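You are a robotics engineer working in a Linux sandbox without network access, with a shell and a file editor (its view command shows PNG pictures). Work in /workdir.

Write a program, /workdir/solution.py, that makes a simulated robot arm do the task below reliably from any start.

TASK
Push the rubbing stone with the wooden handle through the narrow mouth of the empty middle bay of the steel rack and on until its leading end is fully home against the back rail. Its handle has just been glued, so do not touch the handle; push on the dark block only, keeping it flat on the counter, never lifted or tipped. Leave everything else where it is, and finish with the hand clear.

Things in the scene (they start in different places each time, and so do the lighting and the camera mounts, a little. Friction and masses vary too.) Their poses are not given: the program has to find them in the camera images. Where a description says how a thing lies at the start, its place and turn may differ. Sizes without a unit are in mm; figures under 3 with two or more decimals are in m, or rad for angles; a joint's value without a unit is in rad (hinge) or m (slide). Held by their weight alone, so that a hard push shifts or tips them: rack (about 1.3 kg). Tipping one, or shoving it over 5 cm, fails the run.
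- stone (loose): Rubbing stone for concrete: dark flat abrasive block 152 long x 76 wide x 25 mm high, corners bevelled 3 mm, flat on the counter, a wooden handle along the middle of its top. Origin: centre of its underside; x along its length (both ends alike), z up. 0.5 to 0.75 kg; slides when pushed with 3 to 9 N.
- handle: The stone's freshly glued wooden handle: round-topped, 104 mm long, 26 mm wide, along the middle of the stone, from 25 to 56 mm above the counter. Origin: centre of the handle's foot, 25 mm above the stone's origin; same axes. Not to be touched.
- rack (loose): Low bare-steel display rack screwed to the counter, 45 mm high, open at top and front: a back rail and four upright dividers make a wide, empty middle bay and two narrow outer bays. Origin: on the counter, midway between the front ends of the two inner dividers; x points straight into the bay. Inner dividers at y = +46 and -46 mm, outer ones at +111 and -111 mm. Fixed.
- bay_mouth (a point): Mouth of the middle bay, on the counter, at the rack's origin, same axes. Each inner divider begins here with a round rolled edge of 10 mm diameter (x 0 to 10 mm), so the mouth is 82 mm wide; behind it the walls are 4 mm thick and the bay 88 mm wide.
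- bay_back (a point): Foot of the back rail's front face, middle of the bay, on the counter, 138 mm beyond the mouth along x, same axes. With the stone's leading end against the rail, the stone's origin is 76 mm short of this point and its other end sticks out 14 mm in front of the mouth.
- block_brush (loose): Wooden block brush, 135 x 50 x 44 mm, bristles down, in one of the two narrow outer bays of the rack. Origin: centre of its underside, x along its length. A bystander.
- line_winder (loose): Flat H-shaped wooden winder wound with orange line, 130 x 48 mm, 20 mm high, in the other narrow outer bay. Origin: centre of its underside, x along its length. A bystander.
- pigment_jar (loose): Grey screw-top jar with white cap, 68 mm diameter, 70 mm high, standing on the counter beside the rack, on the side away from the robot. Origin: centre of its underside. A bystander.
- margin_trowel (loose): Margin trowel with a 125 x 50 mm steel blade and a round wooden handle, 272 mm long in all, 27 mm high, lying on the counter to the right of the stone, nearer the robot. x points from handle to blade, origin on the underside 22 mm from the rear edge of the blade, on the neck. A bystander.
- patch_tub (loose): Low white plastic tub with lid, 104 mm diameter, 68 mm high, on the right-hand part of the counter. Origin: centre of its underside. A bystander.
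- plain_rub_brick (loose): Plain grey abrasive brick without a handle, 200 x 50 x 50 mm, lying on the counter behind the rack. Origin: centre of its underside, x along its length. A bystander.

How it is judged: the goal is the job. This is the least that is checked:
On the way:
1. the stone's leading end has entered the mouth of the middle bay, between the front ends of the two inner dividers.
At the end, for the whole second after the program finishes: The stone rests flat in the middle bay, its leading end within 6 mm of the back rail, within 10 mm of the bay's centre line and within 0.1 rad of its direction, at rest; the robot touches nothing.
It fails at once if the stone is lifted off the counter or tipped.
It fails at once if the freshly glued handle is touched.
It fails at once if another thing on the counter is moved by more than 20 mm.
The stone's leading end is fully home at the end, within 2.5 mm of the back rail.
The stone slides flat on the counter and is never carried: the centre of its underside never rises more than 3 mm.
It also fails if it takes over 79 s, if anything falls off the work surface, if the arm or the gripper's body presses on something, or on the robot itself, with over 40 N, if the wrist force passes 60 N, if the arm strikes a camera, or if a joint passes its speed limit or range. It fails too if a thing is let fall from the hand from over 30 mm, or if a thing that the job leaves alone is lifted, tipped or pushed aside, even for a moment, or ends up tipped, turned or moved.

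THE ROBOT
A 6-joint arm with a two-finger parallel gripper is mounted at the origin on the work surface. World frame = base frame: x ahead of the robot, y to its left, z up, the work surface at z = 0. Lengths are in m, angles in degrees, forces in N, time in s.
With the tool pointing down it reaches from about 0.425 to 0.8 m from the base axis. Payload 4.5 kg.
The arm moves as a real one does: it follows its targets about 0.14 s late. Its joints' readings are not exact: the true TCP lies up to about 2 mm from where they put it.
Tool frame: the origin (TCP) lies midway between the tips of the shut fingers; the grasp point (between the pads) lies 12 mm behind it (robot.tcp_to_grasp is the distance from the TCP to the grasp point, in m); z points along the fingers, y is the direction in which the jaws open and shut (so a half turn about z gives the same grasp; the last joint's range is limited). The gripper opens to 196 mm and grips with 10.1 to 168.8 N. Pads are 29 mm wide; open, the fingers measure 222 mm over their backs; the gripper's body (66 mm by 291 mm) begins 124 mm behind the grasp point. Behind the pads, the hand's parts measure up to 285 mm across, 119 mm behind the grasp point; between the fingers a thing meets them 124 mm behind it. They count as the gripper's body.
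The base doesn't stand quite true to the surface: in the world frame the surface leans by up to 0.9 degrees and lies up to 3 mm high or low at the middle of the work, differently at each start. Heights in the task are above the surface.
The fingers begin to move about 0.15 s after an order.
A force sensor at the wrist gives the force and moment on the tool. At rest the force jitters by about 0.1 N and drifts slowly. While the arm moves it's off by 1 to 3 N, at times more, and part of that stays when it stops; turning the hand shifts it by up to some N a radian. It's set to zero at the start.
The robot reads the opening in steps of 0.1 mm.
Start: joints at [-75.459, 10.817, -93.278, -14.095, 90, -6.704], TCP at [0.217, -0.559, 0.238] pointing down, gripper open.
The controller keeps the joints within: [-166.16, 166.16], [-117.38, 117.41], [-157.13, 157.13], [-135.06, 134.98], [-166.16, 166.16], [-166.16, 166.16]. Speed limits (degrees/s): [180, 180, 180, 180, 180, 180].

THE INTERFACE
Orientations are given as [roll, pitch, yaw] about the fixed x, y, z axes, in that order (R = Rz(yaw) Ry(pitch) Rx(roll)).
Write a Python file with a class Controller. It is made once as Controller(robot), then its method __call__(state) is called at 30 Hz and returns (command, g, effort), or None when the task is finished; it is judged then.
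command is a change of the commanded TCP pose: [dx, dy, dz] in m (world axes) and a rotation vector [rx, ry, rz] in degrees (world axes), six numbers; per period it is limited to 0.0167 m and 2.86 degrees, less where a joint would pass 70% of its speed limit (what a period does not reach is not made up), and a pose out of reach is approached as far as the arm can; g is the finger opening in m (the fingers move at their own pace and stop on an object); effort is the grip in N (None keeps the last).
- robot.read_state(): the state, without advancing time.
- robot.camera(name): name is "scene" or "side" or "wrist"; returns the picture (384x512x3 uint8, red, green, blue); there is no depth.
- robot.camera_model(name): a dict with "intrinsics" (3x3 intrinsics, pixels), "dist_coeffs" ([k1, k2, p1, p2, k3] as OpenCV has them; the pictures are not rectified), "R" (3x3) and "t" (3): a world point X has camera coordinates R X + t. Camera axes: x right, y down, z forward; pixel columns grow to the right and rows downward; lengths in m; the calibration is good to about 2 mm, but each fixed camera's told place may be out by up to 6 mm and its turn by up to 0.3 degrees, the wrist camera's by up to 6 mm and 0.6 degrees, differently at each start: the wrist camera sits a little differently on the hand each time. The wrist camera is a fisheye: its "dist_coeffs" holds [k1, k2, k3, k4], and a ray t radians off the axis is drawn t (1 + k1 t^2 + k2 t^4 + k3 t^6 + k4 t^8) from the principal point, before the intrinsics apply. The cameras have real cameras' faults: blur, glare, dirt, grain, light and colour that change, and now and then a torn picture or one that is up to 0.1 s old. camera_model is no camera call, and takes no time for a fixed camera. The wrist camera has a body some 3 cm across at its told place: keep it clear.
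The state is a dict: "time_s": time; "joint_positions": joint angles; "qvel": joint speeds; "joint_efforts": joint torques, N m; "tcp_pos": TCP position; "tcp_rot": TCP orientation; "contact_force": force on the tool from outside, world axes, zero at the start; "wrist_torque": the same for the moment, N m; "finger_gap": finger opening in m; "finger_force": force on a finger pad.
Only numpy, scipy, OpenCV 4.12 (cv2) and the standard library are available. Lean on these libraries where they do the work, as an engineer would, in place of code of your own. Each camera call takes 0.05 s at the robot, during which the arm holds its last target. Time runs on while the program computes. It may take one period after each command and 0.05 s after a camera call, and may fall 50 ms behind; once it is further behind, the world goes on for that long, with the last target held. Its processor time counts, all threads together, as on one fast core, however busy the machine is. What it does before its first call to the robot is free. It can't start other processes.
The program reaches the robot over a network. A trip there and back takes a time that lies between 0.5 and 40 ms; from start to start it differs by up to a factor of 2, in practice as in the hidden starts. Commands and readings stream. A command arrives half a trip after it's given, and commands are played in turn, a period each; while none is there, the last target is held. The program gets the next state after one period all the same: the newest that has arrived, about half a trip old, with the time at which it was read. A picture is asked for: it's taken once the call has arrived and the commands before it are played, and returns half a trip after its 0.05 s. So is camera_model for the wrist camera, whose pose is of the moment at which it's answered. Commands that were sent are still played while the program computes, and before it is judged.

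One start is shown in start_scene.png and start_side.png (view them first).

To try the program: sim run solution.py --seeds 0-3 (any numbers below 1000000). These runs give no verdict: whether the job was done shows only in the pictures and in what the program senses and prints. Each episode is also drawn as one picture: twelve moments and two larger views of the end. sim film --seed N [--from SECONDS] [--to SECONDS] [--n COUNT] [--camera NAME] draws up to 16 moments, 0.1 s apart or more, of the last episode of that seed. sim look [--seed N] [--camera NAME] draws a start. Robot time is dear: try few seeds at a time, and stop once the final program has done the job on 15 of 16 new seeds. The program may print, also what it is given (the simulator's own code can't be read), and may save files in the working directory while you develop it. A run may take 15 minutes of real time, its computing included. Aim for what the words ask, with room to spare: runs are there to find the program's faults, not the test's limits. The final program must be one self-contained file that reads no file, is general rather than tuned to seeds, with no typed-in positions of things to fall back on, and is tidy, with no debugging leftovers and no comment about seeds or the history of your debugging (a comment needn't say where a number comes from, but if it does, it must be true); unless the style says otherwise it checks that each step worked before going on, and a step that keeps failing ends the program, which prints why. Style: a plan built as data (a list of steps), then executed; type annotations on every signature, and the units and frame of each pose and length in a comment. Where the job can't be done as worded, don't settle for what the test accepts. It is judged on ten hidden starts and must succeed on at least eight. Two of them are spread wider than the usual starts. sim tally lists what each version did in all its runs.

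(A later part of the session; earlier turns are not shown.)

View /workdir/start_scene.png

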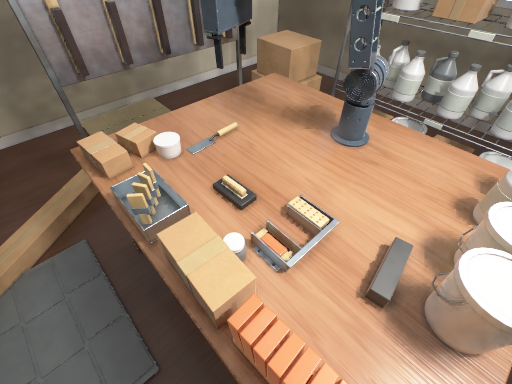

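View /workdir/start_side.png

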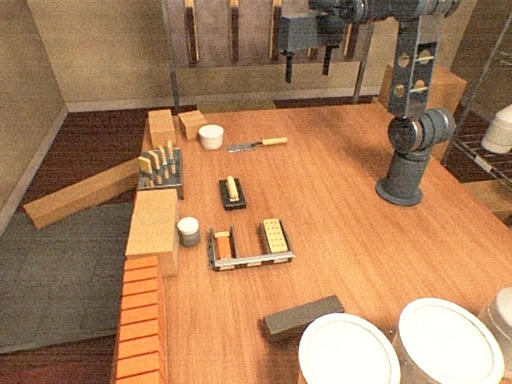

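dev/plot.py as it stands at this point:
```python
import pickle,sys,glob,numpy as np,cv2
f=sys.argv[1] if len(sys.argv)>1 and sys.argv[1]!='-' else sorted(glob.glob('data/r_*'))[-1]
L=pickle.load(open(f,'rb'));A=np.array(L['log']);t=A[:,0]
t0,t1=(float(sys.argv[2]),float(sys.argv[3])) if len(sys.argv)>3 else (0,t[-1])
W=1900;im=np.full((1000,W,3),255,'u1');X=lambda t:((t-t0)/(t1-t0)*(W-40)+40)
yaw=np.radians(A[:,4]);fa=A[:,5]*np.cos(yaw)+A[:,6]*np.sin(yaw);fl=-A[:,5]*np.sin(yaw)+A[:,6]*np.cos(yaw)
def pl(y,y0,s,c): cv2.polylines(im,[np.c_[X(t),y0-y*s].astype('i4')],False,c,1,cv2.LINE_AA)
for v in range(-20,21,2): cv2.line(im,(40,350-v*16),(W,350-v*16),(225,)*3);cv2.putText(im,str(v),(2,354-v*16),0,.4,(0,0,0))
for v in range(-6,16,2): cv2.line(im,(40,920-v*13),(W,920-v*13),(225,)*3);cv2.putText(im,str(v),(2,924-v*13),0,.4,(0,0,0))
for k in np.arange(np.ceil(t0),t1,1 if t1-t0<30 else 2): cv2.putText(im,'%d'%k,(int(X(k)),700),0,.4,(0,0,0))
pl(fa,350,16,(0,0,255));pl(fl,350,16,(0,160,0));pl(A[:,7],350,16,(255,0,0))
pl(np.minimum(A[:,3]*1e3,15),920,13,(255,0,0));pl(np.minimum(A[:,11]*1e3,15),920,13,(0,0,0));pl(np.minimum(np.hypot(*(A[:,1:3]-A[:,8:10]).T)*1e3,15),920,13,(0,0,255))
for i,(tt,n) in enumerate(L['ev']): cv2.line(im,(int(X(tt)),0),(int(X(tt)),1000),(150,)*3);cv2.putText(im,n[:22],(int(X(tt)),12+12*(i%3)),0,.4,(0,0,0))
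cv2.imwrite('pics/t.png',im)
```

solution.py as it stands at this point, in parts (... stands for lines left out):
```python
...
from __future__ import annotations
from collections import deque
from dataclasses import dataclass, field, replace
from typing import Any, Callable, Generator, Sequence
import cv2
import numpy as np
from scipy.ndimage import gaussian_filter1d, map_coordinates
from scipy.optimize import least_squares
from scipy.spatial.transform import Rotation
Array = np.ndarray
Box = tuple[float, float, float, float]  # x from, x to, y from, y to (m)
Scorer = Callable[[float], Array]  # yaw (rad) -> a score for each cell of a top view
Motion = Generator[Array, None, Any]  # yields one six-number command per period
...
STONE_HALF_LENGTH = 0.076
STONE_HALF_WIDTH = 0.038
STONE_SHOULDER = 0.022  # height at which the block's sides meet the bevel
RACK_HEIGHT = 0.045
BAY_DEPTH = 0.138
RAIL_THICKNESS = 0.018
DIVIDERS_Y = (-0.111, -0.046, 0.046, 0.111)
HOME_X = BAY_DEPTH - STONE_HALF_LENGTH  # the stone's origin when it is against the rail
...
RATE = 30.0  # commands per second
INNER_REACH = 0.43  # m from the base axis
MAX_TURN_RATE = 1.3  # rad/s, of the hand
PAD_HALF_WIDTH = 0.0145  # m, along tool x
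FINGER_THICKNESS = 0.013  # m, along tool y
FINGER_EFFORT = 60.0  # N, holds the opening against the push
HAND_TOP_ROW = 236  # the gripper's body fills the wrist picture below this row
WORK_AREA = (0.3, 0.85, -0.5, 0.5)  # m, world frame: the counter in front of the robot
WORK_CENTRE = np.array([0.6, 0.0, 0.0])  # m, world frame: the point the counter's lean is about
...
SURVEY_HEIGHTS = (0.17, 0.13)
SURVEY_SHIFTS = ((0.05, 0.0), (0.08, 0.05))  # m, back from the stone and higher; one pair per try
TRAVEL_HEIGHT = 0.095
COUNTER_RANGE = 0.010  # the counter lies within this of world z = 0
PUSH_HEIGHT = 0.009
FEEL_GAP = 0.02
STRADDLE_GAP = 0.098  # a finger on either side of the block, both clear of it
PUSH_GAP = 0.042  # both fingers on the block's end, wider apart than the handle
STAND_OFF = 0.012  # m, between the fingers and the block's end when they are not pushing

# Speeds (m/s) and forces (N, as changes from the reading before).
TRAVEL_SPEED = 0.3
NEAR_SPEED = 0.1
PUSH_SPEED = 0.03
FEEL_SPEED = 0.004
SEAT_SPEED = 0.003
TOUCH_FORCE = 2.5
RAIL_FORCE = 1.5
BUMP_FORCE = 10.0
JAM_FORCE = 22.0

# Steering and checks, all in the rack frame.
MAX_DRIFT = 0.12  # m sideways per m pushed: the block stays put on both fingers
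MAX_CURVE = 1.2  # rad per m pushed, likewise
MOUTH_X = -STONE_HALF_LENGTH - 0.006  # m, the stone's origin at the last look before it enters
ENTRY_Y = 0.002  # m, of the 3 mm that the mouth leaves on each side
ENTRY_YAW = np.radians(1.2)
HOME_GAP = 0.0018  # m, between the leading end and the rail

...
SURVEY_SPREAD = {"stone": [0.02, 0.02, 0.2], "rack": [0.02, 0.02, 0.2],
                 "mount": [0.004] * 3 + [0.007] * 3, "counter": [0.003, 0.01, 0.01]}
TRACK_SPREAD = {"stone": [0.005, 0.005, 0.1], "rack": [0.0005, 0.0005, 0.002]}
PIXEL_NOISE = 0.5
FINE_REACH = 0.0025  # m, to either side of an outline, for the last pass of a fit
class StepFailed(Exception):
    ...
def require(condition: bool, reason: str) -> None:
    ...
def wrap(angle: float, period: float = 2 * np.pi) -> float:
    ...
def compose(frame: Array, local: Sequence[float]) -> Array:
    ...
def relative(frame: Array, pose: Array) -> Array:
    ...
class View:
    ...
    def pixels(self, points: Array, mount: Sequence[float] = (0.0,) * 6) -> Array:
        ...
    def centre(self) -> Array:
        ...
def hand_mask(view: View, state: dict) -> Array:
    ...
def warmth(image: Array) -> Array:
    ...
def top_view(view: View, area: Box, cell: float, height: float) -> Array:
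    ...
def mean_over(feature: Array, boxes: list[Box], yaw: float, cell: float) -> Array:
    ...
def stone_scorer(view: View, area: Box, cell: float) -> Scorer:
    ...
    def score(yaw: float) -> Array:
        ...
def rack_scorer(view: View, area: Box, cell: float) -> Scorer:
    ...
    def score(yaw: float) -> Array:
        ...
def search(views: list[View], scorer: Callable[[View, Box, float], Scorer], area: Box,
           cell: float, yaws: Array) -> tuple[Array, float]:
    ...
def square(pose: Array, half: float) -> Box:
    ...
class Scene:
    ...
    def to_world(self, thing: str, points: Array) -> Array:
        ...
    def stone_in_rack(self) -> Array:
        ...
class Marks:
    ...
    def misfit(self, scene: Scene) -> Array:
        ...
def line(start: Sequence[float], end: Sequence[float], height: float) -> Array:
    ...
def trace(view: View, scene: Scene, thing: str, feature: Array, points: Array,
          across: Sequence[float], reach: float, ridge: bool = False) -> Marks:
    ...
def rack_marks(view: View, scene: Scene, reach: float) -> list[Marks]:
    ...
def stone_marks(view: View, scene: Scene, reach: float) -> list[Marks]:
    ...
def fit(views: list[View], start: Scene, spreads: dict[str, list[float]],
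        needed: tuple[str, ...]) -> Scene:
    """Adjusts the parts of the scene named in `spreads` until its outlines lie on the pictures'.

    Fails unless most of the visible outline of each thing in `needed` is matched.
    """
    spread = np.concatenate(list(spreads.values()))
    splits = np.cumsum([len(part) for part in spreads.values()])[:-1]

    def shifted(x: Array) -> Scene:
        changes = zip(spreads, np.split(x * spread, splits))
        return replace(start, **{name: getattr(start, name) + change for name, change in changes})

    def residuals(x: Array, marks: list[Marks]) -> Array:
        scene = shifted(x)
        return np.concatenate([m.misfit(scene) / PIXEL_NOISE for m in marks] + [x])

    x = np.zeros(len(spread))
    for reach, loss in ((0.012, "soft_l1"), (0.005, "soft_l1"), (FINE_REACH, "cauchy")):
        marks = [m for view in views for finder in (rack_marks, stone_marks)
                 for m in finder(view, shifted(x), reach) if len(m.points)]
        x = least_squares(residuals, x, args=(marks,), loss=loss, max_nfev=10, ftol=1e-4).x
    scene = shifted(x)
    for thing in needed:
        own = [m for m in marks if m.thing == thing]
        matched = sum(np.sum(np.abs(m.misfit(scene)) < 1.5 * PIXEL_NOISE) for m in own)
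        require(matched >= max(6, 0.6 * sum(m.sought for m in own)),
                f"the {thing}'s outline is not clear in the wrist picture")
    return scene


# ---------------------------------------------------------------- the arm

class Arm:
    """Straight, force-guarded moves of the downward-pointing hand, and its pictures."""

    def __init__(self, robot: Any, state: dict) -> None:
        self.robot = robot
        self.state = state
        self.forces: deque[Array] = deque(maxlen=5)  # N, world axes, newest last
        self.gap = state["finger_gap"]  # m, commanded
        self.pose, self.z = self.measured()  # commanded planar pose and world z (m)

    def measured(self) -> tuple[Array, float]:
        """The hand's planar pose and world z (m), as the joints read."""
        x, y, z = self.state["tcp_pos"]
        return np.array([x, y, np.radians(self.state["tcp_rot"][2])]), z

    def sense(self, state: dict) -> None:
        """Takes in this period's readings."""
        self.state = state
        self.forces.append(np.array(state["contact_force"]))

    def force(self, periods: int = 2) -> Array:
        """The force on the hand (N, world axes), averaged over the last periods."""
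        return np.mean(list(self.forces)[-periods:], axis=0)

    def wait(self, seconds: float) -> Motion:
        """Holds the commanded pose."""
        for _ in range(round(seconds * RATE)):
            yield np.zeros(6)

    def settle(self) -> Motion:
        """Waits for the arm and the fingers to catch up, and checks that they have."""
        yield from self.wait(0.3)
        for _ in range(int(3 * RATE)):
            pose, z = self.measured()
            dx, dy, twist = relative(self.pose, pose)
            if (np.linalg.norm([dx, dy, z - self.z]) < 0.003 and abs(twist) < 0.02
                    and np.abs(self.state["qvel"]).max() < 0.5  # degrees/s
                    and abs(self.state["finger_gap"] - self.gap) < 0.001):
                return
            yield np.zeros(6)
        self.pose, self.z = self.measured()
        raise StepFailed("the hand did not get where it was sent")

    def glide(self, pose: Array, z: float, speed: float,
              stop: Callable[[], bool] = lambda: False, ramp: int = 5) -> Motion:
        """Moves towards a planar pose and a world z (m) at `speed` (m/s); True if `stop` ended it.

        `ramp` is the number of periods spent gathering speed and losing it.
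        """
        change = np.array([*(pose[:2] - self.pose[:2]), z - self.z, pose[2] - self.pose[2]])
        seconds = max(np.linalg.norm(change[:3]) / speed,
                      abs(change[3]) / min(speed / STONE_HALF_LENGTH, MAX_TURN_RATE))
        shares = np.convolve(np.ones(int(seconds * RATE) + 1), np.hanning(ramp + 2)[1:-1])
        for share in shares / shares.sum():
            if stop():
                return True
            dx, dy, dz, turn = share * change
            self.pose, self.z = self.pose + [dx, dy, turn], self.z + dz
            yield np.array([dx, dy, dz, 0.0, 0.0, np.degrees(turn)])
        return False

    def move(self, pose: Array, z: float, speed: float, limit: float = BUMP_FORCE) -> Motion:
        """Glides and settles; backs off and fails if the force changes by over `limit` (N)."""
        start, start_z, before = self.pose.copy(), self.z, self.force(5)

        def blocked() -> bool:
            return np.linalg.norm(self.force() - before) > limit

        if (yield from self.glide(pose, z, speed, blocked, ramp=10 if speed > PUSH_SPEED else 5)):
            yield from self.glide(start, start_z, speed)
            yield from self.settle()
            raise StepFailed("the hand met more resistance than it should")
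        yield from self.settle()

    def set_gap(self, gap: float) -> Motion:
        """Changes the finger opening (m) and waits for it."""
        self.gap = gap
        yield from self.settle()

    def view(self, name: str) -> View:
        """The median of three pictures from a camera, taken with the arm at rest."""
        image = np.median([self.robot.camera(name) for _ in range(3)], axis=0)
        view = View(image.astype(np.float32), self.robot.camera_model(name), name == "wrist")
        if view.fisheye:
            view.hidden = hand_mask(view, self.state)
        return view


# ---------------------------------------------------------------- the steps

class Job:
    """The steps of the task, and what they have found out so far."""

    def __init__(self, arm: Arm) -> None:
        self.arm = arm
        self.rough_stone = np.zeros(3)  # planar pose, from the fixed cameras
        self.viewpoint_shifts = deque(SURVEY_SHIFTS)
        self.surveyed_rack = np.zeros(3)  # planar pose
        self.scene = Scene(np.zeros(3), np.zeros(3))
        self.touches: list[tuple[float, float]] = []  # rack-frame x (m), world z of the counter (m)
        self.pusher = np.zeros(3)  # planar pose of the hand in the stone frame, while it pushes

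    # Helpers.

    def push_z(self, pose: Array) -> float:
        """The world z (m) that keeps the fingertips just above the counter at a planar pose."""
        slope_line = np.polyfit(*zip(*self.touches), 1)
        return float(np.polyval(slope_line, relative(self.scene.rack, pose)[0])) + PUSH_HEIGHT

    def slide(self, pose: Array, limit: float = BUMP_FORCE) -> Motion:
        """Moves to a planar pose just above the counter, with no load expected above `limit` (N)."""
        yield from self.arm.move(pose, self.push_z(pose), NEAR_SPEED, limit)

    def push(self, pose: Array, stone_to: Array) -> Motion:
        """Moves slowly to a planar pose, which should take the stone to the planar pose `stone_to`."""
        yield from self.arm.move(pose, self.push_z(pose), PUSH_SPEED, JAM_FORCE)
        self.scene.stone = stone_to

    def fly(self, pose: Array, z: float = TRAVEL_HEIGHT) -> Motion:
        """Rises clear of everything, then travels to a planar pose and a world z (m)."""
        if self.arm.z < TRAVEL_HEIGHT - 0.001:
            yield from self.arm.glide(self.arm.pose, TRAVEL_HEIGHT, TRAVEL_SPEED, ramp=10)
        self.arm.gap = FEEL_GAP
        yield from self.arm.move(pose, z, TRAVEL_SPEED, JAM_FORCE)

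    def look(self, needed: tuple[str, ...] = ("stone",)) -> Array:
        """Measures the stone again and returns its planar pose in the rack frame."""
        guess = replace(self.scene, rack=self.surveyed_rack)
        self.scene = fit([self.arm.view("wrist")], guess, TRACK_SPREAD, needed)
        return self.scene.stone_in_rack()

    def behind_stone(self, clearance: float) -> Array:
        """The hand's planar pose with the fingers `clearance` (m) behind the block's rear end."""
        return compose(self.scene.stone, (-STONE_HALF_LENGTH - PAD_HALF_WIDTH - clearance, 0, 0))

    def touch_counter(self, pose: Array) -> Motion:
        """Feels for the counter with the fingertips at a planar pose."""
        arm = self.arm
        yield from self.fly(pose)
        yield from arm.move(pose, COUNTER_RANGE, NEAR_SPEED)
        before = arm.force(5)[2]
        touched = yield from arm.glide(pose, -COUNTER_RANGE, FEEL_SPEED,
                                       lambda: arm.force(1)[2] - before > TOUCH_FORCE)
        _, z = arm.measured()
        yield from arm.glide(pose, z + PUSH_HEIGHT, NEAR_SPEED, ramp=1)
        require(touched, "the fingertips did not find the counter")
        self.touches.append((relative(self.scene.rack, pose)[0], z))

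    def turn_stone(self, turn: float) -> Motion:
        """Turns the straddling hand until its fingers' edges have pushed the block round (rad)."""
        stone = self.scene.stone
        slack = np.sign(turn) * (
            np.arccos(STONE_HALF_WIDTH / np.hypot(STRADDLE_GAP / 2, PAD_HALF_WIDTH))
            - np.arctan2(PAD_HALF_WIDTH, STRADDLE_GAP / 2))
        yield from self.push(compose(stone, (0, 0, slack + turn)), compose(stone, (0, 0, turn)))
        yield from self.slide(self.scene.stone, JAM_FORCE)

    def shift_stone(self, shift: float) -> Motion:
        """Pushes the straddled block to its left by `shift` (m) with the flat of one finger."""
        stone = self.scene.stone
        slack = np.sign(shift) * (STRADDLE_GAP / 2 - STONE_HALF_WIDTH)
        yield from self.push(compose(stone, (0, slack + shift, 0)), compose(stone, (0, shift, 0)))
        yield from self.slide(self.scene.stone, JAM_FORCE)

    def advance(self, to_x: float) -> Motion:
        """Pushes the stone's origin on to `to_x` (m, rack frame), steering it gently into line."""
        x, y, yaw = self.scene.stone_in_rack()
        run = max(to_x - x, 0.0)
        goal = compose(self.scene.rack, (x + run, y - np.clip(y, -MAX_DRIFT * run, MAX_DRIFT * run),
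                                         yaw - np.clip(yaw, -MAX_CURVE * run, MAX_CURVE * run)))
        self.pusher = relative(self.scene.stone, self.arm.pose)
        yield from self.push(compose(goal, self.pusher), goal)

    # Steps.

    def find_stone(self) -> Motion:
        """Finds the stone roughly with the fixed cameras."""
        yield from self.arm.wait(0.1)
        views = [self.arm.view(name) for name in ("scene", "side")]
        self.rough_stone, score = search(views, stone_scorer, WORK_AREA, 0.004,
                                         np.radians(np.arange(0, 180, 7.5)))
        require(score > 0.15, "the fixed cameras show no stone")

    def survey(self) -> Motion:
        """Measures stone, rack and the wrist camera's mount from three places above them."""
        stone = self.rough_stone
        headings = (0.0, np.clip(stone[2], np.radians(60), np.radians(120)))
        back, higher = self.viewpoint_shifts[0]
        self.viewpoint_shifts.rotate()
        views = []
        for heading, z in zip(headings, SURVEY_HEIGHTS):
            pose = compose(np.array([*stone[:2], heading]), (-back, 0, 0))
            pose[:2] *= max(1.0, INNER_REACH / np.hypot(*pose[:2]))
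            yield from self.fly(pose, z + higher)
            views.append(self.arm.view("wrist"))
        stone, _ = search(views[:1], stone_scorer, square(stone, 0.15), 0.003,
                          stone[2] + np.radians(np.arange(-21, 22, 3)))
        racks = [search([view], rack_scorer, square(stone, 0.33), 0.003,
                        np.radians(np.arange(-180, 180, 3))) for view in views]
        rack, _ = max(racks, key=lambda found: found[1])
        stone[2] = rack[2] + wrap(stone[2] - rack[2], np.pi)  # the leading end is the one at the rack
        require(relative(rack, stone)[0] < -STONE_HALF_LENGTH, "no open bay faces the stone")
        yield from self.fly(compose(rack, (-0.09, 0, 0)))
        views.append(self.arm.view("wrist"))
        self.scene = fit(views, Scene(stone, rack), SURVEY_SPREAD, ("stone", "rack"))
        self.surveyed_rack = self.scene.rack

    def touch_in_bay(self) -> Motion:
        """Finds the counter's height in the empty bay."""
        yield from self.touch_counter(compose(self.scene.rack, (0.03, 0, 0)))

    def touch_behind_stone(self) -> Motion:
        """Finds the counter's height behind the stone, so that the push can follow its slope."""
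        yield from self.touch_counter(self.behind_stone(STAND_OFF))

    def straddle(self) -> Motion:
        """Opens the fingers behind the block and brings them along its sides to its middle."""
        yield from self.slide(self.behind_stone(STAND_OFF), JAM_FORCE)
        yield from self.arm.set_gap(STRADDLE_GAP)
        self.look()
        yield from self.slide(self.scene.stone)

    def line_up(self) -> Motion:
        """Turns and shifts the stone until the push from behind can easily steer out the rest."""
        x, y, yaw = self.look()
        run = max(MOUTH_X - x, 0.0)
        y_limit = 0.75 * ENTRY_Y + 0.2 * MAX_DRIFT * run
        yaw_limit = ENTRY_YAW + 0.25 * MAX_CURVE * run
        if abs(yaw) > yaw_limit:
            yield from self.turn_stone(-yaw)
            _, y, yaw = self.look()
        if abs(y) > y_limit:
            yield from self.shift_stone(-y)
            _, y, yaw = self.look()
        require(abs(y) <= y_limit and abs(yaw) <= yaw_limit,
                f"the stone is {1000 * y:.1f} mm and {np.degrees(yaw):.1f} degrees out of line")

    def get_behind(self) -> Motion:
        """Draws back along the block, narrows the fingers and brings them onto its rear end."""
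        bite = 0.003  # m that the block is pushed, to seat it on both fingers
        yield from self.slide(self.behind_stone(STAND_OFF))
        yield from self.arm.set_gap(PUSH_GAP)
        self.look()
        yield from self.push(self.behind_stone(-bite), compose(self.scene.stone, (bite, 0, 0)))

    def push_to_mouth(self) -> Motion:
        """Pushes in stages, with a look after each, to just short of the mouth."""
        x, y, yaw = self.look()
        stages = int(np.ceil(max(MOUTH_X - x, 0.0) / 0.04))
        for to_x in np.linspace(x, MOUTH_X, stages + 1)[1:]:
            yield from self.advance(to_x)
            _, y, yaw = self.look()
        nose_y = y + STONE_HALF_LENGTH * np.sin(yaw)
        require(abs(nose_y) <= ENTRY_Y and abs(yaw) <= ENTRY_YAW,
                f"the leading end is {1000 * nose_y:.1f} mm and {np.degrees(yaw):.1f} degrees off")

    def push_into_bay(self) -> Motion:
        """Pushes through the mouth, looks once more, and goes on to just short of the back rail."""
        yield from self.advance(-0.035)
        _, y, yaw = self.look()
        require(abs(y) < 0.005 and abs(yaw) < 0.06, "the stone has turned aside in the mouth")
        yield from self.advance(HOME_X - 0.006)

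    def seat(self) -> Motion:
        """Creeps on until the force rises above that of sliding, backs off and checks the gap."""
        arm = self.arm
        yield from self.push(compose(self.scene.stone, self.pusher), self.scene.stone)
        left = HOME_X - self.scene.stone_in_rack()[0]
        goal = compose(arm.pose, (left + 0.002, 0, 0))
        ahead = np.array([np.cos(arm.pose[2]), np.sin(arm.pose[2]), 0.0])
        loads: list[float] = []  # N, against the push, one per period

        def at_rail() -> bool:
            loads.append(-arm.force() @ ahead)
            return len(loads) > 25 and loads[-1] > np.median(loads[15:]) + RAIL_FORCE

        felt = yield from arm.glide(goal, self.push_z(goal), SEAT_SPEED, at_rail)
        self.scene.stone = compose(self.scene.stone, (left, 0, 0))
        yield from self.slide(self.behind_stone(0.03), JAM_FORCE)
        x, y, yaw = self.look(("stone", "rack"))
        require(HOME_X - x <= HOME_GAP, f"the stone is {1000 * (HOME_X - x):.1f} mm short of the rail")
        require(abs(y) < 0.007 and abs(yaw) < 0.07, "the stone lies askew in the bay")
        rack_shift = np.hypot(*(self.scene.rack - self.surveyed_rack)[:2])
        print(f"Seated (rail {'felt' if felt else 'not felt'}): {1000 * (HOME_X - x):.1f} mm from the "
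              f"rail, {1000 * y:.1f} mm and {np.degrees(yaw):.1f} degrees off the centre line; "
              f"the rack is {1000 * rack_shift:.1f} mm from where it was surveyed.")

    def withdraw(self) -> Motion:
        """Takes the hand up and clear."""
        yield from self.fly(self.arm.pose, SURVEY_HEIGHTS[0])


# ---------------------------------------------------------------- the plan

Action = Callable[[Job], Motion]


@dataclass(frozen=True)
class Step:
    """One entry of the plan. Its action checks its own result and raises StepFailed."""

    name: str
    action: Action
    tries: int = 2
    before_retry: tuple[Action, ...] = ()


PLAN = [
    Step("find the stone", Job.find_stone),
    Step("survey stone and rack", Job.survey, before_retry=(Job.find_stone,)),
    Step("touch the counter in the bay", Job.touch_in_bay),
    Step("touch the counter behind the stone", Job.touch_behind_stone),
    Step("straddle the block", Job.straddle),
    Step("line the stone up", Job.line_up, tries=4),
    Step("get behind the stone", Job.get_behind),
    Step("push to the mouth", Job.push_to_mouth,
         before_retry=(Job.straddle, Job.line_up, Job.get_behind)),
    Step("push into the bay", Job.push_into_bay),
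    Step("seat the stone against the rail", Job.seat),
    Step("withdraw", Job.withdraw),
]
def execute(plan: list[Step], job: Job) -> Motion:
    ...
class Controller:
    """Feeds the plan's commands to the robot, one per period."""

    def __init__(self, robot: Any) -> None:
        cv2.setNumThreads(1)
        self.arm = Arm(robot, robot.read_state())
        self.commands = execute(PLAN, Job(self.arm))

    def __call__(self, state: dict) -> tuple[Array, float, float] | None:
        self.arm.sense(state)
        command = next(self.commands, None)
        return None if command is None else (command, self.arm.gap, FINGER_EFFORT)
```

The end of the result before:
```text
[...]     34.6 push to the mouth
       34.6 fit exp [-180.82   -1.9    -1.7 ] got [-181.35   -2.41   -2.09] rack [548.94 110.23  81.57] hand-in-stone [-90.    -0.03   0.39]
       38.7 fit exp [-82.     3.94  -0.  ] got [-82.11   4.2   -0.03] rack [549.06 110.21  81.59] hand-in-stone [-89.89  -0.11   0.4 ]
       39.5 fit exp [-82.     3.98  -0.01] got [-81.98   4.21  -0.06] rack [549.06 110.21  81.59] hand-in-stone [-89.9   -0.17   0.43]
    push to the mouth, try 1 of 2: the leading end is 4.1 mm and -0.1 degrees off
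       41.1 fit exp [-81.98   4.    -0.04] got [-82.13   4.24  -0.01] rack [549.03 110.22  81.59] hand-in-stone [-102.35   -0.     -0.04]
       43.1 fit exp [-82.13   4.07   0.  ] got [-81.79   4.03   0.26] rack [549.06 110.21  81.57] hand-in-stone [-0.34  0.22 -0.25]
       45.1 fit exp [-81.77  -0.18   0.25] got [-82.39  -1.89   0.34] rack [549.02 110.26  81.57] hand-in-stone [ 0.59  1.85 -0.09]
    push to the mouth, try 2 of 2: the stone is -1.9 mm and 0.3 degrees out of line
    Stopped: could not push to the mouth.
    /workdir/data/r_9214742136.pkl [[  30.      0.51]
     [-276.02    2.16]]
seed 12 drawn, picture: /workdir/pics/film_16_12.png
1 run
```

```bash
cd /workdir; python3 - <<'E'
s=open('solution.py').read()
def rep(a,b):
    global s
    assert s.count(a)==1,(s.count(a),a)
    s=s.replace(a,b)
rep('''        if abs(yaw) > yaw_limit:
            yield from self.turn_stone(-yaw)
            _, y, yaw = self.look()
        if abs(y) > y_limit:
            yield from self.shift_stone(-y)
            _, y, yaw = self.look()
''','''        for _ in range(MAX_NUDGES):
            if abs(yaw) > yaw_limit:
                yield from self.turn_stone(-yaw)
            elif abs(y) > y_limit:
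                yield from self.shift_stone(-y)
            else:
                break
            x, y, yaw = self.look()
''')
rep("Job.line_up, tries=4)","Job.line_up)")
rep("(STRADDLE_GAP / 2 - STONE_HALF_WIDTH)\n","(STRADDLE_GAP / 2 - STONE_HALF_WIDTH - SHIFT_OVERRUN)\n")
rep("\n# Speeds (m/s)","SHIFT_OVERRUN = 0.0008  # m by which a sideways push goes further than the opening suggests\nTURN_SHORTFALL = np.radians(1.0)  # by which a turning push falls short of the pads' geometry\n\n# Speeds (m/s)")
rep("- np.arctan2(PAD_HALF_WIDTH, STRADDLE_GAP / 2))","- np.arctan2(PAD_HALF_WIDTH, STRADDLE_GAP / 2) + TURN_SHORTFALL)")
rep("MAX_DRIFT = 0.12","MAX_NUDGES = 5  # turns and shifts in one try at lining up\nMAX_DRIFT = 0.12")
open('solution.py','w').write(s)
E
cat solution.py dev/injB.py dev/tail.py > dev/dbgB.py;  sim run dev/dbgB.py --seeds 12; python3 dev/plot.py - 36 72
```

View /workdir/pics/t.png

```text
seed 12: ran (64.61 s, 3.19 s of it while the program computed)
  peaks (forces smoothed over 0.04 s; joint_speed as a share of its limit): {'wrist_N': 13.06, 'joint_speed': 0.42}
  printed:
    0.0 find the stone
    0.1 survey stone and rack
       8.6 fit exp [-181.22  -25.66  -21.  ] got [-181.04  -19.06  -22.08] rack [548.88 110.24  81.57] hand-in-stone [77.78 56.6  21.51] [-1.95 -3.24 -3.36] [-0.37  0.11 -0.24] [ 0.91 -0.01 -0.48]
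    8.6 touch the counter in the bay
    14.7 touch the counter behind the stone
    20.9 straddle the block
       22.2 fit exp [-181.04  -19.06  -22.08] got [-181.2   -19.39  -22.03] rack [548.59 110.27  81.55] hand-in-stone [-102.32    0.11   -0.04]
    24.2 line the stone up
       24.2 fit exp [-181.22  -19.04  -22.05] got [-181.22  -18.87  -22.2 ] rack [548.71 109.96  81.58] hand-in-stone [ 0.37 -0.14  0.14]
       28.3 fit exp [-181.51  -18.77    0.01] got [-183.23  -20.05   -0.52] rack [549.11 110.21  81.58] hand-in-stone [1.7  1.56 0.51]
       30.8 fit exp [-183.05   -0.27   -0.51] got [-183.85   -2.71   -0.62] rack [549.06 110.21  81.59] hand-in-stone [0.77 2.7  0.09]
    30.8 get behind the stone
       33.3 fit exp [-183.84   -2.96   -0.6 ] got [-183.75   -2.48   -0.88] rack [548.95 110.23  81.57] hand-in-stone [-102.58   -0.92    0.28]
    34.6 push to the mouth
       34.6 fit exp [-180.75   -2.6    -0.88] got [-181.29   -2.8    -1.25] rack [548.99 110.22  81.57] hand-in-stone [-89.96  -0.27   0.37]
       38.7 fit exp [-82.     3.89  -0.  ] got [-82.01   4.06  -0.12] rack [549.04 110.21  81.59] hand-in-stone [-89.95  -0.41   0.47]
       39.6 fit exp [-82.     3.86  -0.1 ] got [-82.     4.07  -0.07] rack [549.04 110.22  81.59] hand-in-stone [-89.95  -0.36   0.43]
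    push to the mouth, try 1 of 2: the leading end is 4.0 mm and -0.1 degrees off
       41.1 fit exp [-82.     3.89  -0.06] got [-82.16   4.16  -0.03] rack [549.03 110.22  81.59] hand-in-stone [-102.34   -0.02   -0.04]
       43.1 fit exp [-82.16   3.99  -0.02] got [-81.82   3.99   0.17] rack [549.09 110.22  81.58] hand-in-stone [-0.36  0.22 -0.19]
       45.0 fit exp [-81.79  -0.22   0.18] got [-82.46  -0.78   0.03] rack [549.04 110.23  81.57] hand-in-stone [0.66 0.72 0.15]
       47.6 fit exp [-82.45  -0.94   0.03] got [-82.27  -0.77  -0.09] rack [549.02 110.22  81.58] hand-in-stone [-102.68   -0.21    0.11]
    48.9 push to the mouth
       48.9 fit exp [-79.27  -0.94  -0.08] got [-79.98  -1.04  -0.56] rack [549.03 110.22  81.59] hand-in-stone [-89.79  -0.44   0.46]
    48.9 push into the bay
       51.1 fit exp [-35.    -0.17   0.02] got [-34.84   0.02   0.32] rack [549.01 109.95  81.56] hand-in-stone [-89.69  -0.     0.17]
    54.9 seat the stone against the rail
       57.1 fit exp [61.74 -0.19 -0.01] got [57.77  0.45  0.2 ] rack [549.14 110.23  81.57] hand-in-stone [-116.57    0.05   -0.22]
    seat the stone against the rail, try 1 of 2: the stone is 4.2 mm short of the rail
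    57.1 seat the stone against the rail
       61.5 fit exp [62.03  0.21  0.2 ] got [62.44  0.36  0.07] rack [549.17 110.28  81.58] hand-in-stone [-120.99   -0.14    0.12]
    Seated (rail felt): -0.4 mm from the rail, 0.4 mm and 0.1 degrees off the centre line; the rack is 0.3 mm from where it was surveyed.
    61.5 withdraw
    Done: the stone is home against the back rail.
    /workdir/data/r_9214834642.pkl [[  30.      0.51]
     [-276.02    2.16]]
seed 12 drawn, picture: /workdir/pics/film_17_12.png
1 run
```

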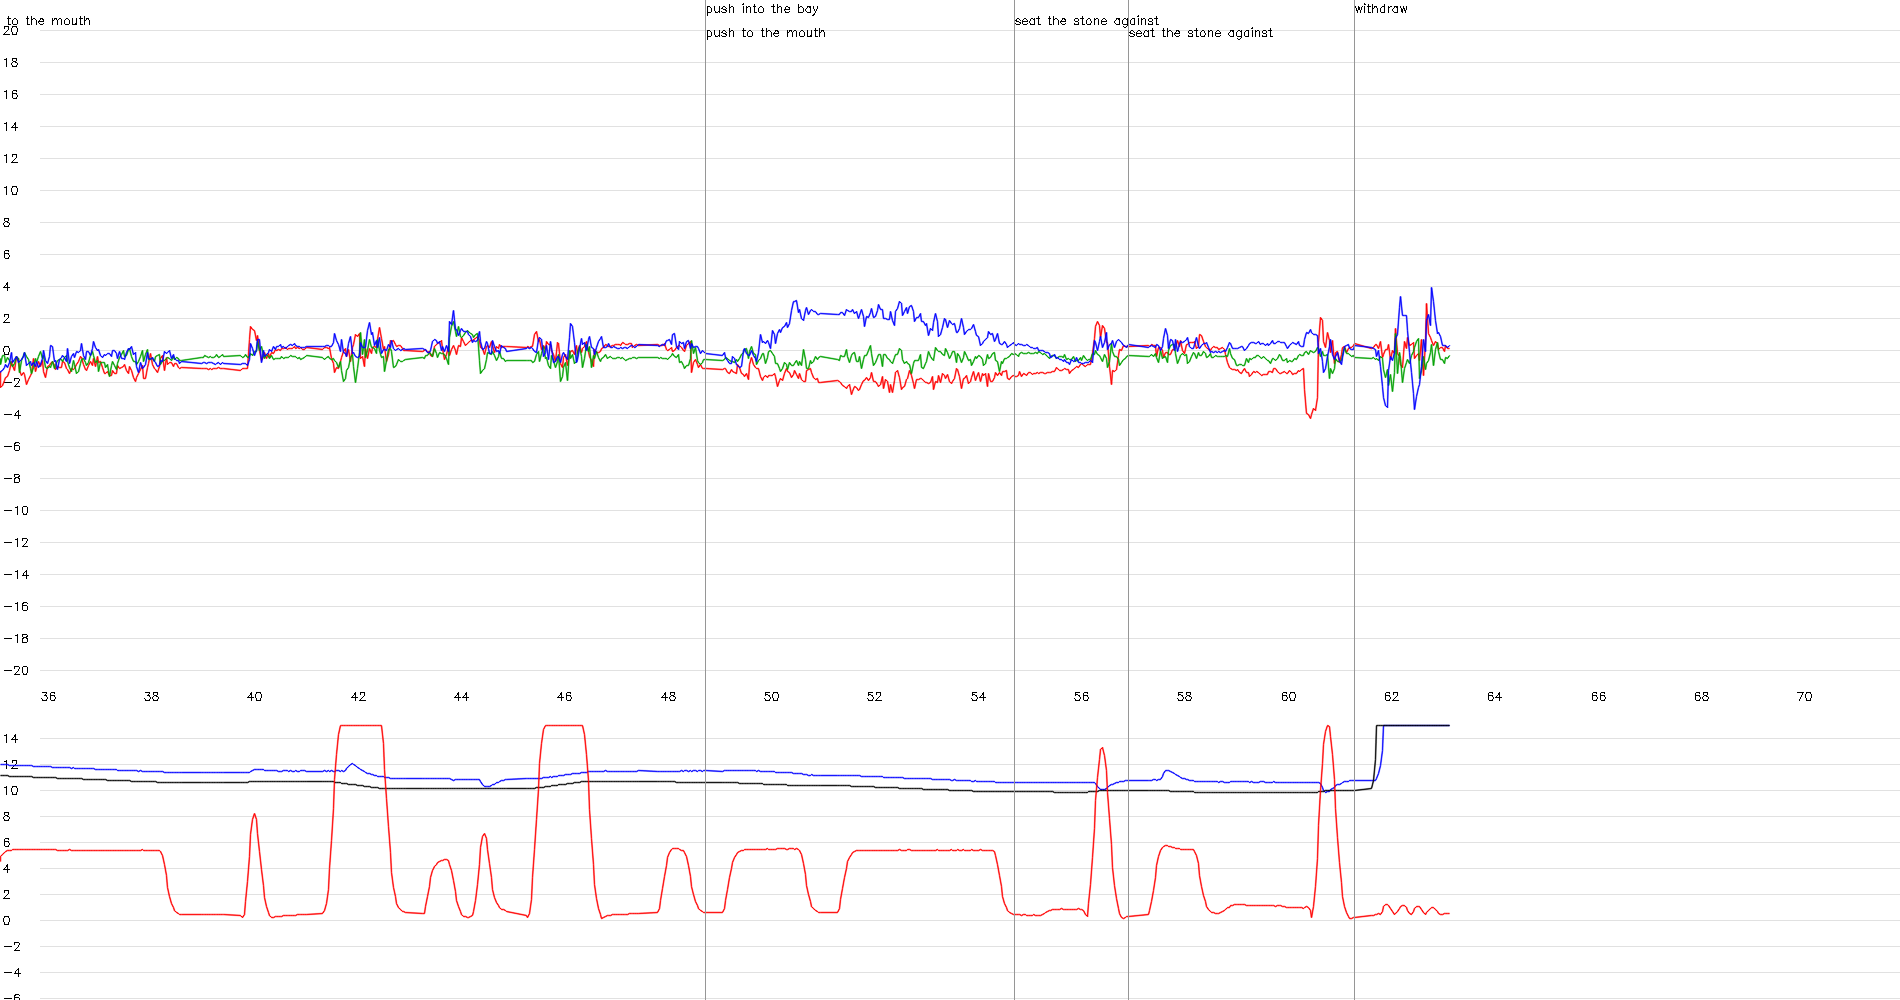

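```bash
cd /workdir; python3 - <<'E'
s=open('solution.py').read()
def rep(a,b):
    global s
    assert s.count(a)==1,(s.count(a),a)
    s=s.replace(a,b)
rep("(STRADDLE_GAP / 2 - STONE_HALF_WIDTH - SHIFT_OVERRUN)\n","(STRADDLE_GAP / 2 - STONE_HALF_WIDTH) + SHIFT_BIAS\n")
rep("SHIFT_OVERRUN = 0.0008  # m by which a sideways push goes further than the opening suggests","SHIFT_BIAS = 0.0008  # m by which a sideways push ends to the right of its aim")
rep("            x, y, yaw = self.look()\n        require(abs(y) <= y_limit","            _, y, yaw = self.look()\n        require(abs(y) <= y_limit")
rep('''        print(f"Seated (rail {'felt' if felt else 'not felt'}): {1000 * (HOME_X - x):.1f} mm from the "
              f"rail, {1000 * y:.1f} mm and {np.degrees(yaw):.1f} degrees off the centre line; "
''','''        print(f"Seated (rail {'felt' if felt else 'not felt'}): gap {1000 * (HOME_X - x):.1f} mm, "
              f"{1000 * y:.1f} mm and {np.degrees(yaw):.1f} degrees off the centre line; "
''')
rep('''    def __call__(self, state: dict) -> tuple[Array, float, float] | None:
''','''    def __call__(self, state: dict) -> tuple[Array, float, float] | None:
        """The TCP's next change (m and degrees, world axes), the opening (m) and the grip (N)."""
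''')
open('solution.py','w').write(s)
E
awk 'length>104{print FILENAME": "FNR}' solution.py; python3 -m pyflakes solution.py 2>&1 | head; sed -n 1,90p solution.py; sed -n '/^# -* the arm/,$p' solution.py
```

```text
"""Push the rubbing stone home into the middle bay of the rack, without touching its handle.

The fixed cameras find the stone. The wrist camera then measures the stone, the rack and its own
mount. With the fingers open on either side of the block the hand nudges it into line with the bay;
then both fingers push on its rear end until the wrist feels the back rail. It is never gripped.

Units: m, rad, s and N, unless a name or comment says otherwise.
World frame: the robot's base frame. A "planar pose" is [x (m), y (m), yaw (rad)], in the world
frame unless another is named. Stone frame and rack frame are the task's: x along the stone, x into
the bay. The hand always points down; its planar pose is the TCP's place and the heading of tool x,
so its fingers stand to its left and right and the wrist camera sits ahead of them.
"""
from __future__ import annotations

from collections import deque
from dataclasses import dataclass, field, replace
from typing import Any, Callable, Generator, Sequence

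import cv2
import numpy as np
from scipy.ndimage import gaussian_filter1d, map_coordinates
from scipy.optimize import least_squares
from scipy.spatial.transform import Rotation

Array = np.ndarray
Box = tuple[float, float, float, float]  # x from, x to, y from, y to (m)
Scorer = Callable[[float], Array]  # yaw (rad) -> a score for each cell of a top view
Motion = Generator[Array, None, Any]  # yields one six-number command per period

# The stone (m, stone frame) and the rack (m, rack frame).
STONE_HALF_LENGTH = 0.076
STONE_HALF_WIDTH = 0.038
STONE_SHOULDER = 0.022  # height at which the block's sides meet the bevel
RACK_HEIGHT = 0.045
BAY_DEPTH = 0.138
RAIL_THICKNESS = 0.018
DIVIDERS_Y = (-0.111, -0.046, 0.046, 0.111)
HOME_X = BAY_DEPTH - STONE_HALF_LENGTH  # the stone's origin when it is against the rail

# The robot.
RATE = 30.0  # commands per second
INNER_REACH = 0.43  # m from the base axis
MAX_TURN_RATE = 1.3  # rad/s, of the hand
PAD_HALF_WIDTH = 0.0145  # m, along tool x
FINGER_THICKNESS = 0.013  # m, along tool y
FINGER_EFFORT = 60.0  # N, holds the opening against the push
HAND_TOP_ROW = 236  # the gripper's body fills the wrist picture below this row
WORK_AREA = (0.3, 0.85, -0.5, 0.5)  # m, world frame: the counter in front of the robot
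WORK_CENTRE = np.array([0.6, 0.0, 0.0])  # m, world frame: the point the counter's lean is about

# Heights of the fingertips above the counter (m) and finger openings (m).
SURVEY_HEIGHTS = (0.17, 0.13)
SURVEY_SHIFTS = ((0.05, 0.0), (0.08, 0.05))  # m, back from the stone and higher; one pair per try
TRAVEL_HEIGHT = 0.095
COUNTER_RANGE = 0.010  # the counter lies within this of world z = 0
PUSH_HEIGHT = 0.009
FEEL_GAP = 0.02
STRADDLE_GAP = 0.098  # a finger on either side of the block, both clear of it
PUSH_GAP = 0.042  # both fingers on the block's end, wider apart than the handle
STAND_OFF = 0.012  # m, between the fingers and the block's end when they are not pushing
SHIFT_BIAS = 0.0008  # m by which a sideways push ends to the right of its aim
TURN_SHORTFALL = np.radians(1.0)  # by which a turning push falls short of the pads' geometry

# Speeds (m/s) and forces (N, as changes from the reading before).
TRAVEL_SPEED = 0.3
NEAR_SPEED = 0.1
PUSH_SPEED = 0.03
FEEL_SPEED = 0.004
SEAT_SPEED = 0.003
TOUCH_FORCE = 2.5
RAIL_FORCE = 1.5
BUMP_FORCE = 10.0
JAM_FORCE = 22.0

# Steering and checks, all in the rack frame.
MAX_NUDGES = 5  # turns and shifts in one try at lining up
MAX_DRIFT = 0.12  # m sideways per m pushed: the block stays put on both fingers
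MAX_CURVE = 1.2  # rad per m pushed, likewise
MOUTH_X = -STONE_HALF_LENGTH - 0.006  # m, the stone's origin at the last look before it enters
ENTRY_Y = 0.002  # m, of the 3 mm that the mouth leaves on each side
ENTRY_YAW = np.radians(1.2)
HOME_GAP = 0.0018  # m, between the leading end and the rail

# How far each part of the scene may be from its first guess (m and rad, laid out as in Scene).
SURVEY_SPREAD = {"stone": [0.02, 0.02, 0.2], "rack": [0.02, 0.02, 0.2],
                 "mount": [0.004] * 3 + [0.007] * 3, "counter": [0.003, 0.01, 0.01]}
TRACK_SPREAD = {"stone": [0.005, 0.005, 0.1], "rack": [0.0005, 0.0005, 0.002]}
PIXEL_NOISE = 0.5
FINE_REACH = 0.0025  # m, to either side of an outline, for the last pass of a fit

# ---------------------------------------------------------------- the arm

class Arm:
    """Straight, force-guarded moves of the downward-pointing hand, and its pictures."""

    def __init__(self, robot: Any, state: dict) -> None:
        self.robot = robot
        self.state = state
        self.forces: deque[Array] = deque(maxlen=5)  # N, world axes, newest last
        self.gap = state["finger_gap"]  # m, commanded
        self.pose, self.z = self.measured()  # commanded planar pose and world z (m)

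    def measured(self) -> tuple[Array, float]:
        """The hand's planar pose and world z (m), as the joints read."""
        x, y, z = self.state["tcp_pos"]
        return np.array([x, y, np.radians(self.state["tcp_rot"][2])]), z

    def sense(self, state: dict) -> None:
        """Takes in this period's readings."""
        self.state = state
        self.forces.append(np.array(state["contact_force"]))

    def force(self, periods: int = 2) -> Array:
        """The force on the hand (N, world axes), averaged over the last periods."""
        return np.mean(list(self.forces)[-periods:], axis=0)

    def wait(self, seconds: float) -> Motion:
        """Holds the commanded pose."""
        for _ in range(round(seconds * RATE)):
            yield np.zeros(6)

    def settle(self) -> Motion:
        """Waits for the arm and the fingers to catch up, and checks that they have."""
        yield from self.wait(0.3)
        for _ in range(int(3 * RATE)):
            pose, z = self.measured()
            dx, dy, twist = relative(self.pose, pose)
            if (np.linalg.norm([dx, dy, z - self.z]) < 0.003 and abs(twist) < 0.02
                    and np.abs(self.state["qvel"]).max() < 0.5  # degrees/s
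                    and abs(self.state["finger_gap"] - self.gap) < 0.001):
                return
            yield np.zeros(6)
        self.pose, self.z = self.measured()
        raise StepFailed("the hand did not get where it was sent")

    def glide(self, pose: Array, z: float, speed: float,
              stop: Callable[[], bool] = lambda: False, ramp: int = 5) -> Motion:
        """Moves towards a planar pose and a world z (m) at `speed` (m/s); True if `stop` ended it.

        `ramp` is the number of periods spent gathering speed and losing it.
        """
        change = np.array([*(pose[:2] - self.pose[:2]), z - self.z, pose[2] - self.pose[2]])
        seconds = max(np.linalg.norm(change[:3]) / speed,
                      abs(change[3]) / min(speed / STONE_HALF_LENGTH, MAX_TURN_RATE))
        shares = np.convolve(np.ones(int(seconds * RATE) + 1), np.hanning(ramp + 2)[1:-1])
        for share in shares / shares.sum():
            if stop():
                return True
            dx, dy, dz, turn = share * change
            self.pose, self.z = self.pose + [dx, dy, turn], self.z + dz
            yield np.array([dx, dy, dz, 0.0, 0.0, np.degrees(turn)])
        return False

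    def move(self, pose: Array, z: float, speed: float, limit: float = BUMP_FORCE) -> Motion:
        """Glides and settles; backs off and fails if the force changes by over `limit` (N)."""
        start, start_z, before = self.pose.copy(), self.z, self.force(5)

        def blocked() -> bool:
            return np.linalg.norm(self.force() - before) > limit

        if (yield from self.glide(pose, z, speed, blocked, ramp=10 if speed > PUSH_SPEED else 5)):
            yield from self.glide(start, start_z, speed)
            yield from self.settle()
            raise StepFailed("the hand met more resistance than it should")
        yield from self.settle()

    def set_gap(self, gap: float) -> Motion:
        """Changes the finger opening (m) and waits for it."""
        self.gap = gap
        yield from self.settle()

    def view(self, name: str) -> View:
        """The median of three pictures from a camera, taken with the arm at rest."""
        image = np.median([self.robot.camera(name) for _ in range(3)], axis=0)
        view = View(image.astype(np.float32), self.robot.camera_model(name), name == "wrist")
        if view.fisheye:
            view.hidden = hand_mask(view, self.state)
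        return view


# ---------------------------------------------------------------- the steps

class Job:
    """The steps of the task, and what they have found out so far."""

    def __init__(self, arm: Arm) -> None:
        self.arm = arm
        self.rough_stone = np.zeros(3)  # planar pose, from the fixed cameras
        self.viewpoint_shifts = deque(SURVEY_SHIFTS)
        self.surveyed_rack = np.zeros(3)  # planar pose
        self.scene = Scene(np.zeros(3), np.zeros(3))
        self.touches: list[tuple[float, float]] = []  # rack-frame x (m), world z of the counter (m)
        self.pusher = np.zeros(3)  # planar pose of the hand in the stone frame, while it pushes

    # Helpers.

    def push_z(self, pose: Array) -> float:
        """The world z (m) that keeps the fingertips just above the counter at a planar pose."""
        slope_line = np.polyfit(*zip(*self.touches), 1)
        return float(np.polyval(slope_line, relative(self.scene.rack, pose)[0])) + PUSH_HEIGHT

    def slide(self, pose: Array, limit: float = BUMP_FORCE) -> Motion:
        """Moves to a planar pose just above the counter, with no load expected above `limit` (N)."""
        yield from self.arm.move(pose, self.push_z(pose), NEAR_SPEED, limit)

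    def push(self, pose: Array, stone_to: Array) -> Motion:
        """Moves slowly to a planar pose, which should take the stone to the planar pose `stone_to`."""
        yield from self.arm.move(pose, self.push_z(pose), PUSH_SPEED, JAM_FORCE)
        self.scene.stone = stone_to

    def fly(self, pose: Array, z: float = TRAVEL_HEIGHT) -> Motion:
        """Rises clear of everything, then travels to a planar pose and a world z (m)."""
        if self.arm.z < TRAVEL_HEIGHT - 0.001:
            yield from self.arm.glide(self.arm.pose, TRAVEL_HEIGHT, TRAVEL_SPEED, ramp=10)
        self.arm.gap = FEEL_GAP
        yield from self.arm.move(pose, z, TRAVEL_SPEED, JAM_FORCE)

    def look(self, needed: tuple[str, ...] = ("stone",)) -> Array:
        """Measures the stone again and returns its planar pose in the rack frame."""
        guess = replace(self.scene, rack=self.surveyed_rack)
        self.scene = fit([self.arm.view("wrist")], guess, TRACK_SPREAD, needed)
        return self.scene.stone_in_rack()

    def behind_stone(self, clearance: float) -> Array:
        """The hand's planar pose with the fingers `clearance` (m) behind the block's rear end."""
        return compose(self.scene.stone, (-STONE_HALF_LENGTH - PAD_HALF_WIDTH - clearance, 0, 0))

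    def touch_counter(self, pose: Array) -> Motion:
        """Feels for the counter with the fingertips at a planar pose."""
        arm = self.arm
        yield from self.fly(pose)
        yield from arm.move(pose, COUNTER_RANGE, NEAR_SPEED)
        before = arm.force(5)[2]
        touched = yield from arm.glide(pose, -COUNTER_RANGE, FEEL_SPEED,
                                       lambda: arm.force(1)[2] - before > TOUCH_FORCE)
        _, z = arm.measured()
        yield from arm.glide(pose, z + PUSH_HEIGHT, NEAR_SPEED, ramp=1)
        require(touched, "the fingertips did not find the counter")
        self.touches.append((relative(self.scene.rack, pose)[0], z))

    def turn_stone(self, turn: float) -> Motion:
        """Turns the straddling hand until its fingers' edges have pushed the block round (rad)."""
        stone = self.scene.stone
        slack = np.sign(turn) * (
            np.arccos(STONE_HALF_WIDTH / np.hypot(STRADDLE_GAP / 2, PAD_HALF_WIDTH))
            - np.arctan2(PAD_HALF_WIDTH, STRADDLE_GAP / 2) + TURN_SHORTFALL)
        yield from self.push(compose(stone, (0, 0, slack + turn)), compose(stone, (0, 0, turn)))
        yield from self.slide(self.scene.stone, JAM_FORCE)

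    def shift_stone(self, shift: float) -> Motion:
        """Pushes the straddled block to its left by `shift` (m) with the flat of one finger."""
        stone = self.scene.stone
        slack = np.sign(shift) * (STRADDLE_GAP / 2 - STONE_HALF_WIDTH) + SHIFT_BIAS
        yield from self.push(compose(stone, (0, slack + shift, 0)), compose(stone, (0, shift, 0)))
        yield from self.slide(self.scene.stone, JAM_FORCE)

    def advance(self, to_x: float) -> Motion:
        """Pushes the stone's origin on to `to_x` (m, rack frame), steering it gently into line."""
        x, y, yaw = self.scene.stone_in_rack()
        run = max(to_x - x, 0.0)
        goal = compose(self.scene.rack, (x + run, y - np.clip(y, -MAX_DRIFT * run, MAX_DRIFT * run),
                                         yaw - np.clip(yaw, -MAX_CURVE * run, MAX_CURVE * run)))
        self.pusher = relative(self.scene.stone, self.arm.pose)
        yield from self.push(compose(goal, self.pusher), goal)

    # Steps.

    def find_stone(self) -> Motion:
        """Finds the stone roughly with the fixed cameras."""
        yield from self.arm.wait(0.1)
        views = [self.arm.view(name) for name in ("scene", "side")]
        self.rough_stone, score = search(views, stone_scorer, WORK_AREA, 0.004,
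                                         np.radians(np.arange(0, 180, 7.5)))
        require(score > 0.15, "the fixed cameras show no stone")

    def survey(self) -> Motion:
        """Measures stone, rack and the wrist camera's mount from three places above them."""
        stone = self.rough_stone
        headings = (0.0, np.clip(stone[2], np.radians(60), np.radians(120)))
        back, higher = self.viewpoint_shifts[0]
        self.viewpoint_shifts.rotate()
        views = []
        for heading, z in zip(headings, SURVEY_HEIGHTS):
            pose = compose(np.array([*stone[:2], heading]), (-back, 0, 0))
            pose[:2] *= max(1.0, INNER_REACH / np.hypot(*pose[:2]))
            yield from self.fly(pose, z + higher)
            views.append(self.arm.view("wrist"))
        stone, _ = search(views[:1], stone_scorer, square(stone, 0.15), 0.003,
                          stone[2] + np.radians(np.arange(-21, 22, 3)))
        racks = [search([view], rack_scorer, square(stone, 0.33), 0.003,
                        np.radians(np.arange(-180, 180, 3))) for view in views]
        rack, _ = max(racks, key=lambda found: found[1])
        stone[2] = rack[2] + wrap(stone[2] - rack[2], np.pi)  # the leading end is the one at the rack
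        require(relative(rack, stone)[0] < -STONE_HALF_LENGTH, "no open bay faces the stone")
        yield from self.fly(compose(rack, (-0.09, 0, 0)))
        views.append(self.arm.view("wrist"))
        self.scene = fit(views, Scene(stone, rack), SURVEY_SPREAD, ("stone", "rack"))
        self.surveyed_rack = self.scene.rack

    def touch_in_bay(self) -> Motion:
        """Finds the counter's height in the empty bay."""
        yield from self.touch_counter(compose(self.scene.rack, (0.03, 0, 0)))

    def touch_behind_stone(self) -> Motion:
        """Finds the counter's height behind the stone, so that the push can follow its slope."""
        yield from self.touch_counter(self.behind_stone(STAND_OFF))

    def straddle(self) -> Motion:
        """Opens the fingers behind the block and brings them along its sides to its middle."""
        yield from self.slide(self.behind_stone(STAND_OFF), JAM_FORCE)
        yield from self.arm.set_gap(STRADDLE_GAP)
        self.look()
        yield from self.slide(self.scene.stone)

    def line_up(self) -> Motion:
        """Turns and shifts the stone until the push from behind can easily steer out the rest."""
        x, y, yaw = self.look()
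        run = max(MOUTH_X - x, 0.0)
        y_limit = 0.75 * ENTRY_Y + 0.2 * MAX_DRIFT * run
        yaw_limit = ENTRY_YAW + 0.25 * MAX_CURVE * run
        for _ in range(MAX_NUDGES):
            if abs(yaw) > yaw_limit:
                yield from self.turn_stone(-yaw)
            elif abs(y) > y_limit:
                yield from self.shift_stone(-y)
            else:
                break
            _, y, yaw = self.look()
        require(abs(y) <= y_limit and abs(yaw) <= yaw_limit,
                f"the stone is {1000 * y:.1f} mm and {np.degrees(yaw):.1f} degrees out of line")

    def get_behind(self) -> Motion:
        """Draws back along the block, narrows the fingers and brings them onto its rear end."""
        bite = 0.003  # m that the block is pushed, to seat it on both fingers
        yield from self.slide(self.behind_stone(STAND_OFF))
        yield from self.arm.set_gap(PUSH_GAP)
        self.look()
        yield from self.push(self.behind_stone(-bite), compose(self.scene.stone, (bite, 0, 0)))

    def push_to_mouth(self) -> Motion:
        """Pushes in stages, with a look after each, to just short of the mouth."""
        x, y, yaw = self.look()
        stages = int(np.ceil(max(MOUTH_X - x, 0.0) / 0.04))
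        for to_x in np.linspace(x, MOUTH_X, stages + 1)[1:]:
            yield from self.advance(to_x)
            _, y, yaw = self.look()
        nose_y = y + STONE_HALF_LENGTH * np.sin(yaw)
        require(abs(nose_y) <= ENTRY_Y and abs(yaw) <= ENTRY_YAW,
                f"the leading end is {1000 * nose_y:.1f} mm and {np.degrees(yaw):.1f} degrees off")

    def push_into_bay(self) -> Motion:
        """Pushes through the mouth, looks once more, and goes on to just short of the back rail."""
        yield from self.advance(-0.035)
        _, y, yaw = self.look()
        require(abs(y) < 0.005 and abs(yaw) < 0.06, "the stone has turned aside in the mouth")
        yield from self.advance(HOME_X - 0.006)

    def seat(self) -> Motion:
        """Creeps on until the force rises above that of sliding, backs off and checks the gap."""
        arm = self.arm
        yield from self.push(compose(self.scene.stone, self.pusher), self.scene.stone)
        left = HOME_X - self.scene.stone_in_rack()[0]
        goal = compose(arm.pose, (left + 0.002, 0, 0))
        ahead = np.array([np.cos(arm.pose[2]), np.sin(arm.pose[2]), 0.0])
        loads: list[float] = []  # N, against the push, one per period

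        def at_rail() -> bool:
            loads.append(-arm.force() @ ahead)
            return len(loads) > 25 and loads[-1] > np.median(loads[15:]) + RAIL_FORCE

        felt = yield from arm.glide(goal, self.push_z(goal), SEAT_SPEED, at_rail)
        self.scene.stone = compose(self.scene.stone, (left, 0, 0))
        yield from self.slide(self.behind_stone(0.03), JAM_FORCE)
        x, y, yaw = self.look(("stone", "rack"))
        require(HOME_X - x <= HOME_GAP, f"the stone is {1000 * (HOME_X - x):.1f} mm short of the rail")
        require(abs(y) < 0.007 and abs(yaw) < 0.07, "the stone lies askew in the bay")
        rack_shift = np.hypot(*(self.scene.rack - self.surveyed_rack)[:2])
        print(f"Seated (rail {'felt' if felt else 'not felt'}): gap {1000 * (HOME_X - x):.1f} mm, "
              f"{1000 * y:.1f} mm and {np.degrees(yaw):.1f} degrees off the centre line; "
              f"the rack is {1000 * rack_shift:.1f} mm from where it was surveyed.")

    def withdraw(self) -> Motion:
        """Takes the hand up and clear."""
        yield from self.fly(self.arm.pose, SURVEY_HEIGHTS[0])


# ---------------------------------------------------------------- the plan

Action = Callable[[Job], Motion]


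@dataclass(frozen=True)
class Step:
    """One entry of the plan. Its action checks its own result and raises StepFailed."""

    name: str
    action: Action
    tries: int = 2
    before_retry: tuple[Action, ...] = ()


PLAN = [
    Step("find the stone", Job.find_stone),
    Step("survey stone and rack", Job.survey, before_retry=(Job.find_stone,)),
    Step("touch the counter in the bay", Job.touch_in_bay),
    Step("touch the counter behind the stone", Job.touch_behind_stone),
    Step("straddle the block", Job.straddle),
    Step("line the stone up", Job.line_up),
    Step("get behind the stone", Job.get_behind),
    Step("push to the mouth", Job.push_to_mouth,
         before_retry=(Job.straddle, Job.line_up, Job.get_behind)),
    Step("push into the bay", Job.push_into_bay),
    Step("seat the stone against the rail", Job.seat),
    Step("withdraw", Job.withdraw),
]


def execute(plan: list[Step], job: Job) -> Motion:
    """Runs the steps in turn; one that keeps failing ends the run."""
    for step in plan:
        for attempt in range(step.tries):
            try:
                for action in (*(step.before_retry if attempt else ()), step.action):
                    yield from action(job)
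                break
            except StepFailed as reason:
                print(f"{step.name}, try {attempt + 1} of {step.tries}: {reason}")
        else:
            print(f"Stopped: could not {step.name}.")
            return
    print("Done: the stone is home against the back rail.")


class Controller:
    """Feeds the plan's commands to the robot, one per period."""

    def __init__(self, robot: Any) -> None:
        cv2.setNumThreads(1)
        self.arm = Arm(robot, robot.read_state())
        self.commands = execute(PLAN, Job(self.arm))

    def __call__(self, state: dict) -> tuple[Array, float, float] | None:
        """The TCP's next change (m and degrees, world axes), the opening (m) and the grip (N)."""
        self.arm.sense(state)
        command = next(self.commands, None)
        return None if command is None else (command, self.arm.gap, FINGER_EFFORT)
```

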